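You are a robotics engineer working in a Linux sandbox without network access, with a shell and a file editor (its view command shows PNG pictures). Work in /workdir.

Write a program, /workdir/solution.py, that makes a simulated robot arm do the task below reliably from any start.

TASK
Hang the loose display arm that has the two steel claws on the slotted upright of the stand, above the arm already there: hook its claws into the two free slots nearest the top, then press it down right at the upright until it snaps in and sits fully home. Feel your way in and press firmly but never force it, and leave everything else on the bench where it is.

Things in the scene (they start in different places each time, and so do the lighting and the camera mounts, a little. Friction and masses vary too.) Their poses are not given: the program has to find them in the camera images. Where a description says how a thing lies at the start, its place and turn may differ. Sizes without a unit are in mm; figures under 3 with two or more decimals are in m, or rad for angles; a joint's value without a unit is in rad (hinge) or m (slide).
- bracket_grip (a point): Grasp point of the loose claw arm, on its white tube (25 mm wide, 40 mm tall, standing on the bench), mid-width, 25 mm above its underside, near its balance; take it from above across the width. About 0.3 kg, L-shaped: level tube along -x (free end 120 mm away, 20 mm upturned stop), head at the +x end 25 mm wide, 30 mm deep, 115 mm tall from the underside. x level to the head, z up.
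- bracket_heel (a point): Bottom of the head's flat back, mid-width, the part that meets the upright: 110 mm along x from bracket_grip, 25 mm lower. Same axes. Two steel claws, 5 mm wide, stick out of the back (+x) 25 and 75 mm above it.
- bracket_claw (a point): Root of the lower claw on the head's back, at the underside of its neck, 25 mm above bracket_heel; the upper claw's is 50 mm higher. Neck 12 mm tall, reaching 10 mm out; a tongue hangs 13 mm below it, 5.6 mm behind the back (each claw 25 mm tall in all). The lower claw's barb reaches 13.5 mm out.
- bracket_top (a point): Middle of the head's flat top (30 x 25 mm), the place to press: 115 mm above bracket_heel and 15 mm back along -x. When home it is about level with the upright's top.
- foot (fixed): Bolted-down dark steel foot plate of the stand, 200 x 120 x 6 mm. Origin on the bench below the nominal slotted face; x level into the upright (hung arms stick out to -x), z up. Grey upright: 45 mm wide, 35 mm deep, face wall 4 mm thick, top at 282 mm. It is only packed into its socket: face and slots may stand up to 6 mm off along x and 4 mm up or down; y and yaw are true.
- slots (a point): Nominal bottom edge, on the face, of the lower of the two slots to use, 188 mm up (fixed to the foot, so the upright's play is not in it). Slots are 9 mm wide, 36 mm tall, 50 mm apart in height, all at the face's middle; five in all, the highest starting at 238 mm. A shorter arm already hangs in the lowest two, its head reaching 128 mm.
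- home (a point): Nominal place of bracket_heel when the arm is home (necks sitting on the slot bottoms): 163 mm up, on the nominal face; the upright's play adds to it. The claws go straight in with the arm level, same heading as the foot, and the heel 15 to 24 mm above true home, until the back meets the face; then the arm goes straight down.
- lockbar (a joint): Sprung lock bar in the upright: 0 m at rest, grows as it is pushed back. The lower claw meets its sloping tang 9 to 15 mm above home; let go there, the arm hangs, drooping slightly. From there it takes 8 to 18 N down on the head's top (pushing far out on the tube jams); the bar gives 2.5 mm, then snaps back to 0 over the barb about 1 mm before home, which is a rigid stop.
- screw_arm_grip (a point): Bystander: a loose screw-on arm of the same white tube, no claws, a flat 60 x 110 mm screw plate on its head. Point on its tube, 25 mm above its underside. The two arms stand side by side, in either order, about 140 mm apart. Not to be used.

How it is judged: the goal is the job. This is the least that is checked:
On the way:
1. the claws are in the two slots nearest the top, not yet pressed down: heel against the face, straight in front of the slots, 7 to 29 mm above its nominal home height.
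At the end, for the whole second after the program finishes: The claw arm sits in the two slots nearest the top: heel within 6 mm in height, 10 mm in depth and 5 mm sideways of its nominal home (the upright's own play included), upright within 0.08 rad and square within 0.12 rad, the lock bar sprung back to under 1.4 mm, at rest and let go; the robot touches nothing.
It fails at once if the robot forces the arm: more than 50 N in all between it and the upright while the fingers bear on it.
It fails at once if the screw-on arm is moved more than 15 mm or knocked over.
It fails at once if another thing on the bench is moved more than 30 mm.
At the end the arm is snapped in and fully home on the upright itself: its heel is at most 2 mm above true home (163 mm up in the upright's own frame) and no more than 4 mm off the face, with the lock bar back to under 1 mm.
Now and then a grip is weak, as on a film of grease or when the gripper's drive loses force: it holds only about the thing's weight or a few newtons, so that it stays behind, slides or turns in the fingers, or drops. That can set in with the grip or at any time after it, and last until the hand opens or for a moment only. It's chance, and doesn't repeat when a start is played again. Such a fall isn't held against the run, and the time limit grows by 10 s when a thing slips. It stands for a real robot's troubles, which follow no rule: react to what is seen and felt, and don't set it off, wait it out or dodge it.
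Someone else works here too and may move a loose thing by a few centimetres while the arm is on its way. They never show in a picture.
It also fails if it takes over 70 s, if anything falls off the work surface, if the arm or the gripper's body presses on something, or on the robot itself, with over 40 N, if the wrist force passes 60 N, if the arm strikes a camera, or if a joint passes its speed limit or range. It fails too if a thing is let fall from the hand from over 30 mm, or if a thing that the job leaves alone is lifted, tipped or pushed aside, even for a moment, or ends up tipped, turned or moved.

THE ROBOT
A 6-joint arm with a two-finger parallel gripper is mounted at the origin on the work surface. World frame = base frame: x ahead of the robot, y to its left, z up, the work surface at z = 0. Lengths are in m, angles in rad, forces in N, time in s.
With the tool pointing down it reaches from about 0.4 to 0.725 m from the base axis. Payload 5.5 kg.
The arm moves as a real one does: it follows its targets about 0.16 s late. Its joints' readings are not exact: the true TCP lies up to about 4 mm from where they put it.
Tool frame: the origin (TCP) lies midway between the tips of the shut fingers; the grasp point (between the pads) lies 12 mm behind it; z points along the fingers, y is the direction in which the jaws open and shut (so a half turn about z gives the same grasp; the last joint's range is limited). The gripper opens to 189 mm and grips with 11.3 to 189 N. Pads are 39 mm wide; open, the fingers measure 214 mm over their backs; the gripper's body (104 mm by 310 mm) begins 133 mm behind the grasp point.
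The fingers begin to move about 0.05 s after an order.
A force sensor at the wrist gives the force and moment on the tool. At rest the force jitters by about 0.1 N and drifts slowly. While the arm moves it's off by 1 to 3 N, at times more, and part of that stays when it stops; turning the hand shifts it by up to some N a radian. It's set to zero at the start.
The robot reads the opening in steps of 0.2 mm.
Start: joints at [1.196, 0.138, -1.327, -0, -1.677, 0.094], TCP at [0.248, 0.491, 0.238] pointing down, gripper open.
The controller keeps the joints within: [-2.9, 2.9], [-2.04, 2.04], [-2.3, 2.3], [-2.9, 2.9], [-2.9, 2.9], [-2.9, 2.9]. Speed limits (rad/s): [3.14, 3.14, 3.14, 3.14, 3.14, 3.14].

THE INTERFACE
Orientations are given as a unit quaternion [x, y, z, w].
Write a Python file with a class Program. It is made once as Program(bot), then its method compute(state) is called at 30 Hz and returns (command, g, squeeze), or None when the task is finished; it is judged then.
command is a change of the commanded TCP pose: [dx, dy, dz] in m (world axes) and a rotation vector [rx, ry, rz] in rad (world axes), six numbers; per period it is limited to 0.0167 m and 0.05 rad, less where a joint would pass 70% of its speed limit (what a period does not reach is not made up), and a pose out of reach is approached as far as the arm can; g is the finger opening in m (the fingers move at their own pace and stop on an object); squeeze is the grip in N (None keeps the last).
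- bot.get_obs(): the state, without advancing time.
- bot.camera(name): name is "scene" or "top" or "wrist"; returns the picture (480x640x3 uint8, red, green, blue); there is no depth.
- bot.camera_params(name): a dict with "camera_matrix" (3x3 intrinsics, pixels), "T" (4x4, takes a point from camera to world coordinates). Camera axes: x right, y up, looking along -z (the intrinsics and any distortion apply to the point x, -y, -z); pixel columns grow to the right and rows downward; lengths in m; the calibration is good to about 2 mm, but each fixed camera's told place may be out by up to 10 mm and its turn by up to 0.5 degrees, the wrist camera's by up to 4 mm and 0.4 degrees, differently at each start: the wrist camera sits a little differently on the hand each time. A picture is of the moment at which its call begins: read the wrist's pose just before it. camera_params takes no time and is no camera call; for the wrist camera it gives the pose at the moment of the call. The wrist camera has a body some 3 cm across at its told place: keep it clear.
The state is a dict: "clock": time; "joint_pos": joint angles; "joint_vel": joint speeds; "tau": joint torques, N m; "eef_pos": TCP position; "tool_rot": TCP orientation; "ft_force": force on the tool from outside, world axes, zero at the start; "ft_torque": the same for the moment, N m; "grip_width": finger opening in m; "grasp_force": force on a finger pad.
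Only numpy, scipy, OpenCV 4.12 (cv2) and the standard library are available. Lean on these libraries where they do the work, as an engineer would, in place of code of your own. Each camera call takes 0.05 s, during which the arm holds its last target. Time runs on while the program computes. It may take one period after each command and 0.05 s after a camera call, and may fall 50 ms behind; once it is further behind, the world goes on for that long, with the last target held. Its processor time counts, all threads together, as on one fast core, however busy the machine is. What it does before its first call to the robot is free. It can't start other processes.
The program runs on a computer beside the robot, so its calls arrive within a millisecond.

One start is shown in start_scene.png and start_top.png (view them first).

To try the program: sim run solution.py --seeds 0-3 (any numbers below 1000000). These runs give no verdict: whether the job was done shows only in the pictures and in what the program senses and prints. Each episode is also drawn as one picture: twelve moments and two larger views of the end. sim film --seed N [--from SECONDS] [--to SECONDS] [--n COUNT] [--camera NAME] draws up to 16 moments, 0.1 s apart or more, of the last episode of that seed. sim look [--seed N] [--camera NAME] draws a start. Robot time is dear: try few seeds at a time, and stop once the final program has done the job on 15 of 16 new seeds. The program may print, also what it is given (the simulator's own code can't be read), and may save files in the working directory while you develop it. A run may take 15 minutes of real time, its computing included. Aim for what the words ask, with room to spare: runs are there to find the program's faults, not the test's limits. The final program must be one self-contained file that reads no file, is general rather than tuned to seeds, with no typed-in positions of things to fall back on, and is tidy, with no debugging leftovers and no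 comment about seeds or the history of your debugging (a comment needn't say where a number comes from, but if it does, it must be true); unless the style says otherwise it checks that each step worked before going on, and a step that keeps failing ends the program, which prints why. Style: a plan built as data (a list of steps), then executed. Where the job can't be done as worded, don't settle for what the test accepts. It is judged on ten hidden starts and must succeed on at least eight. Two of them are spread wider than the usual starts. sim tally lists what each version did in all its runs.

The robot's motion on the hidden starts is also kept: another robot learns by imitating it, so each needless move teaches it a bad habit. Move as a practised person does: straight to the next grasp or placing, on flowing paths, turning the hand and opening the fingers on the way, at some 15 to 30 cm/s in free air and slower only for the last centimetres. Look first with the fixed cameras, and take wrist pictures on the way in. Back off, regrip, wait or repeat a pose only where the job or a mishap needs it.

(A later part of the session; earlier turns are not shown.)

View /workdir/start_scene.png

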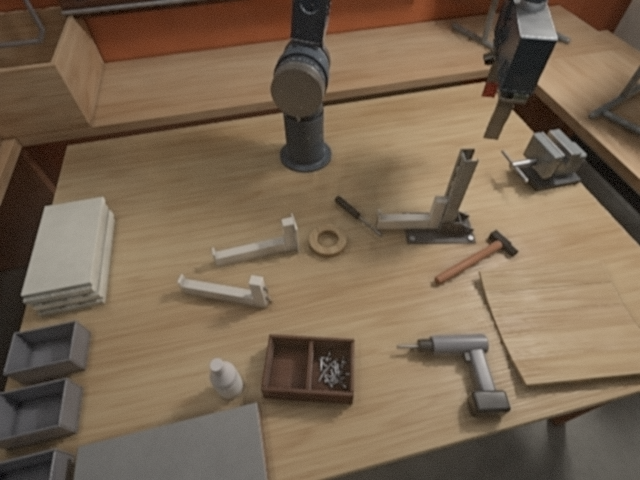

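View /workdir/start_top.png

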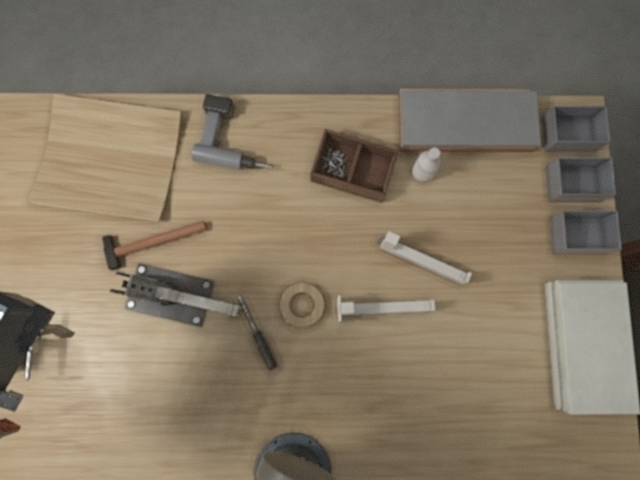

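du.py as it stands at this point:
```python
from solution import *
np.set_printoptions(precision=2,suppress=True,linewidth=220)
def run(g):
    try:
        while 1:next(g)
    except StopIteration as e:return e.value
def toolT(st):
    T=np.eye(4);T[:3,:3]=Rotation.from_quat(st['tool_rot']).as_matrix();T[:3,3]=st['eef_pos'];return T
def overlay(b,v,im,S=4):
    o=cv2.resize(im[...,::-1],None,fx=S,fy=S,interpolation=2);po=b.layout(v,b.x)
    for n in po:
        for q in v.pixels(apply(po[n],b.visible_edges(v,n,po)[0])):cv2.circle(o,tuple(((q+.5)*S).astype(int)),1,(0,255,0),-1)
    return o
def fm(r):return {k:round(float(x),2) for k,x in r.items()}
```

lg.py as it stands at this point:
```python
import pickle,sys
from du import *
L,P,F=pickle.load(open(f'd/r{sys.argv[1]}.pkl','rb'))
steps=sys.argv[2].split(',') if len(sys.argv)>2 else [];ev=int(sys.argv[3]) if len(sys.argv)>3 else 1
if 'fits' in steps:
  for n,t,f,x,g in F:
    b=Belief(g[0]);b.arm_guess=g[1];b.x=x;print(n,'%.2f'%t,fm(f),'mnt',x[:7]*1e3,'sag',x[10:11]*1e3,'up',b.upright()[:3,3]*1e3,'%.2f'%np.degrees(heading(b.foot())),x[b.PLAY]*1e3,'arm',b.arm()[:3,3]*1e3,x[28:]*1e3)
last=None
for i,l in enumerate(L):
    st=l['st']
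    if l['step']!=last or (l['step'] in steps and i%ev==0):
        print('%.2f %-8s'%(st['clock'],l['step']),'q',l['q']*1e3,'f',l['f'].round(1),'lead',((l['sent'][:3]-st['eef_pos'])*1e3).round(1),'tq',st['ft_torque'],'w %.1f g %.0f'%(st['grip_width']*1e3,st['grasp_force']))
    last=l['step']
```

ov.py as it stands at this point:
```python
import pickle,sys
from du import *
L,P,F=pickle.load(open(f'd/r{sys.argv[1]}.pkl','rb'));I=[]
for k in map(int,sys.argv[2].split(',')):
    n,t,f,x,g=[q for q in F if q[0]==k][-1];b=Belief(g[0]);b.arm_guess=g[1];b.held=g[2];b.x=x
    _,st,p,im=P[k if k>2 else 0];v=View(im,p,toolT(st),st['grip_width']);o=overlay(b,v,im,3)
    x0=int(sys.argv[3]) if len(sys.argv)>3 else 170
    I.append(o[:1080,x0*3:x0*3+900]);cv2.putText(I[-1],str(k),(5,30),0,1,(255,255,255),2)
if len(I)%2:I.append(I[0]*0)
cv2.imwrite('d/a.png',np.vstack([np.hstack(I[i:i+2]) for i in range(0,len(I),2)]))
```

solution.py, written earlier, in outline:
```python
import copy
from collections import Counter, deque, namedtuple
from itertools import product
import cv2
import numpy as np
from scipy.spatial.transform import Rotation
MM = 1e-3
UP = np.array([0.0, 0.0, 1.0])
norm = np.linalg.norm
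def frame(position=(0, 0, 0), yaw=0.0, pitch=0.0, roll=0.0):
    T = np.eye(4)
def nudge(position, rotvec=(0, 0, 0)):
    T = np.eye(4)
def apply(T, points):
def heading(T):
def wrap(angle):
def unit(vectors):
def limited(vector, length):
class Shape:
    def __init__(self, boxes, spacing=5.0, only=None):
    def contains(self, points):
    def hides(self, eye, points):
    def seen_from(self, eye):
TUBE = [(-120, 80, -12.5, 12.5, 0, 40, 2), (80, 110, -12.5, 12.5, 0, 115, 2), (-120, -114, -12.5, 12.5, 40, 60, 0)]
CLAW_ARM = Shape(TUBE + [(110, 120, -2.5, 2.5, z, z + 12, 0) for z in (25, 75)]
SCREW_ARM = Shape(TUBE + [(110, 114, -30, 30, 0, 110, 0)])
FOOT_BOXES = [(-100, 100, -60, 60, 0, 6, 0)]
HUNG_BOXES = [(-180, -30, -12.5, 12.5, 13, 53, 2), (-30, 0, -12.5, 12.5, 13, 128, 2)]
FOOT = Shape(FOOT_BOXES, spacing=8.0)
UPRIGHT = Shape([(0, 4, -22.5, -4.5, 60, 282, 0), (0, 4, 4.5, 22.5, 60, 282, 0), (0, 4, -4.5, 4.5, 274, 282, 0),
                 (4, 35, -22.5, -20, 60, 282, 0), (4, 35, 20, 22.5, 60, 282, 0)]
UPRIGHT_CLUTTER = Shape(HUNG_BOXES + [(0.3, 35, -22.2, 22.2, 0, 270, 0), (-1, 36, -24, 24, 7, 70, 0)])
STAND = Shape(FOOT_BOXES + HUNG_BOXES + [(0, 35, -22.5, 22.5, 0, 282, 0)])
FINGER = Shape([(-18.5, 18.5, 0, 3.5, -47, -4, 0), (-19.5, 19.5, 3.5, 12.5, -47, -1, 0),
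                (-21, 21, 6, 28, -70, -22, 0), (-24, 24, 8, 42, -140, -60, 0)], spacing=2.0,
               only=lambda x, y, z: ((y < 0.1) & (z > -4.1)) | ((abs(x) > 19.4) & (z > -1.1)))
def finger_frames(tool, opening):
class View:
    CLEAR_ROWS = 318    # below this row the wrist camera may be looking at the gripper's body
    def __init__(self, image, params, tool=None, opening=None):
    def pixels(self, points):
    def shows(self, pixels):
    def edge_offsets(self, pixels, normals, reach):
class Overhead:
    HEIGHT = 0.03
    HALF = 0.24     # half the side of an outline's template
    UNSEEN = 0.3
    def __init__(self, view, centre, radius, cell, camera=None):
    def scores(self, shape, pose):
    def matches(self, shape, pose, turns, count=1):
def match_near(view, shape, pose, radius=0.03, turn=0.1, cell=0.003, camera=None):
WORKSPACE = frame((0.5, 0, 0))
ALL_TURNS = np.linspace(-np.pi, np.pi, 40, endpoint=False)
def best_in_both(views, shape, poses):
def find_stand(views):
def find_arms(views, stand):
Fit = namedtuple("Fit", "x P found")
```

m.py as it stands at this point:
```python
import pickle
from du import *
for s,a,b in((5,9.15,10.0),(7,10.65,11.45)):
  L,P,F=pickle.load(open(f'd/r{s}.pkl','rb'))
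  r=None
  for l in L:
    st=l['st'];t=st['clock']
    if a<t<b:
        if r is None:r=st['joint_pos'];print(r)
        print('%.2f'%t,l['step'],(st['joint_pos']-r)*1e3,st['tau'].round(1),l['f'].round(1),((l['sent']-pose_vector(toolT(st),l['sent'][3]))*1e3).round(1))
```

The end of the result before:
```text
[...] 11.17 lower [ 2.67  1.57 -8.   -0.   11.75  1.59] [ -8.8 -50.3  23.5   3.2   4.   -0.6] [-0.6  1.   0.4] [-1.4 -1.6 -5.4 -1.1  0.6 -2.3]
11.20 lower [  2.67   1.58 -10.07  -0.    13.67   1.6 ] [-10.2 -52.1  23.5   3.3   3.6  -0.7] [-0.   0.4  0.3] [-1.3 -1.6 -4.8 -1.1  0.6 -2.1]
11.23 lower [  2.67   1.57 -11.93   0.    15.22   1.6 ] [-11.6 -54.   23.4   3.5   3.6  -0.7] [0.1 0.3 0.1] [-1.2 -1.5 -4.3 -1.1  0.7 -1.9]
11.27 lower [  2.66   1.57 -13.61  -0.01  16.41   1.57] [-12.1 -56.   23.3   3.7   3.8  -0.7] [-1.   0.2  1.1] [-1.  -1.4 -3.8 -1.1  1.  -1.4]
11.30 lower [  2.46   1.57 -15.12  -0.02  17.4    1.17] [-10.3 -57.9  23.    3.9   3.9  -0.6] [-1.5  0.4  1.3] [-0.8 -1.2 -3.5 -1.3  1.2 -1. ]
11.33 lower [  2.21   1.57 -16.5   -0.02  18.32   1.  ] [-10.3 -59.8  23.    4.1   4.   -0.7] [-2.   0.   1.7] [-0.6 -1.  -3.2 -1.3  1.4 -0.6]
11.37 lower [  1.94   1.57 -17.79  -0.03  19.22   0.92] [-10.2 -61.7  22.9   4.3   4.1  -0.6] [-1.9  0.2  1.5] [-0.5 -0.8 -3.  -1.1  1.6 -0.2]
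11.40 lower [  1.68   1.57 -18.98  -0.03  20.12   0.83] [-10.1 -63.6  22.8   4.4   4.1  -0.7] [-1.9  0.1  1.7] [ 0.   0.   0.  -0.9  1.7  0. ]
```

```bash
cd /workdir; cat > rp.py <<'E'
import pickle,sys
from du import *
import solution as S
def replay(s):
    L,P,F=pickle.load(open(f'd/r{s}.pkl','rb'))
    tc=[l for l in L if l['step']=='lower'][0];tg=[l for l in L if l['step']=='carry'][0]
    b=Belief(F[0][4][0]);g0=None;last=-1
    for n,t,f,x,g in F:
        if t>tc['st']['clock']:break
        _,st,p,im=P[n if n>2 else 0];v=View(im,p,toolT(st),st['grip_width']);re=(5,3,2,2)
        if n==2:b.accept(run(b.fit(v,('left','right'),(12,8,5,3,2))));continue
        if not f or f.get('arm',1)<.5:continue
        if b.stand_guess is not g[0] and not np.allclose(b.stand_guess,g[0]):b.stand_guess=g[0];re=(9,6,3,2,2)
        if g[2] and not b.held:b.take_arm(toolT(tg['st']))
        if not g[2] and (g0 is None or not np.allclose(g0,g[1])):g0=g[1];b.place_arm(g0,b.ON_BENCH);re=(9,6,3,2,2)
        if b.held:b.P[b.ARM,b.ARM]+=np.diag(np.square([3e-4,0,1e-4,0,1e-3,0]))
        b.accept(run(b.fit(v,tuple(f),re)))
    q=apply(np.linalg.solve(b.upright(),b.tool(toolT(tc['st']))),apply(b.arm(),HEEL))
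    w=[l for l in L if l['step']=='withdraw'];z=np.linalg.solve(b.upright(),b.tool(toolT(w[0]['st'])))[2,3] if w else 0
    return q*1e3,z*1e3,b.arm()[0,0]<0
only=lambda zt:(lambda x,y,z:((y<0.1)&(z>-4.1))|((abs(x)>18.6)&(z>zt-.1)))
for xf,zt in((19.5,-1),(19.5,-2.3),(19,-2.3)):
    F_=Shape([(-18.5,18.5,0,3.5,-47,-4,0),(-xf,xf,3.5,12.5,-47,zt,0),(-21,21,6,28,-70,-22,0),(-24,24,8,42,-140,-60,0)],spacing=2.,only=only(zt))
    S.FINGER.__dict__.update(F_.__dict__);print(xf,zt)
    for s in (0,3,7,2,5,6,8):print('  ',s,*replay(s))
E
OMP_NUM_THREADS=1 OPENBLAS_NUM_THREADS=1 python3 rp.py; python3 lg.py 5 carry | cut -c1-130 | sed -n '4,80p' | awk '{print $1,$(NF-2),$NF}' | tr '\n' ';'; python3 ov.py 3 10,11 340
```

View /workdir/d/a.png

```text
19.5 -1
   0 [  5.84  -0.13 179.28] 276.9274236939965 True
   3 [ -1.51  -0.08 182.29] 275.45800679419904 True
   7 [ -1.56  -0.19 182.25] 275.72269643627243 True
   2 [ -0.07  -0.09 182.39] 275.5394275156568 False
   5 [  2.39  -0.65 180.05] 0.0 False
   6 [  0.34  -0.08 182.48] 276.3064213210742 False
   8 [ -0.12  -0.05 182.48] 275.35321047750324 False
19.5 -2.3
   0 [  6.37  -0.17 179.19] 276.81888212394136 True
   3 [ -1.1   -0.35 182.27] 275.4434378457297 True
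   7 [ -1.09  -0.39 182.21] 275.6801337097118 True
   2 [ -0.08  -0.12 182.36] 275.529145931876 False
   5 [  1.69  -0.68 180.5 ] 0.0 False
   6 [  0.35  -0.16 182.53] 276.20556647801413 False
   8 [ -0.14  -0.09 182.51] 275.3808120270077 False
19 -2.3
   0 [  7.14  -0.3  179.06] 276.7619870159835 True
   3 [ -0.41  -0.78 182.27] 275.4370775727572 True
   7 [ -0.39  -0.72 182.16] 275.6578899402294 True
   2 [ -0.07  -0.13 182.36] 275.5622896144039 False
   5 [  1.27  -0.88 180.53] 0.0 False
   6 [  0.3   -0.28 182.56] 276.0353133670996 False
   8 [ -0.16  -0.14 182.55] 275.4036777235895 False
4.86 24.7 100;4.89 24.7 100;4.97 24.7 100;5.01 24.7 100;5.04 24.7 97;5.08 24.7 91;5.11 24.7 90;5.14 24.7 90;5.17 24.7 90;5.21 24.7 90;5.29 24.7 90;5.33 24.7 90;5.36 24.7 90;5.39 24.7 90;5.42 24.7 90;5.46 24.7 90;5.49 24.7 90;5.53 24.7 90;5.61 24.7 90;5.64 24.7 90;5.67 24.7 90;5.71 24.7 90;5.74 24.7 90;5.78 24.7 90;5.81 24.7 90;5.84 24.7 90;5.92 24.7 90;5.96 24.7 90;5.99 24.7 90;6.03 24.7 90;6.06 24.7 90;6.09 24.7 90;6.12 24.7 90;6.16 24.7 90;6.24 24.7 90;6.28 24.7 90;6.31 24.7 90;6.34 24.7 90;6.38 24.7 90;6.41 24.7 90;6.44 24.7 90;6.47 24.7 90;6.56 24.7 90;6.59 24.7 90;6.62 24.7 90;6.66 24.7 90;6.69 24.7 90;6.72 24.7 90;6.76 24.7 90;6.79 24.7 90;6.88 24.7 90;6.91 24.7 90;6.94 24.7 90;6.97 24.7 90;7.01 24.7 90;7.04 24.7 90;7.08 24.7 90;7.11 24.7 90;7.19 24.7 90;7.22 24.7 90;9.29 24.7 90;10.64 24.7 90;11.78 1.5 0;14.38 0.5 0;
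```

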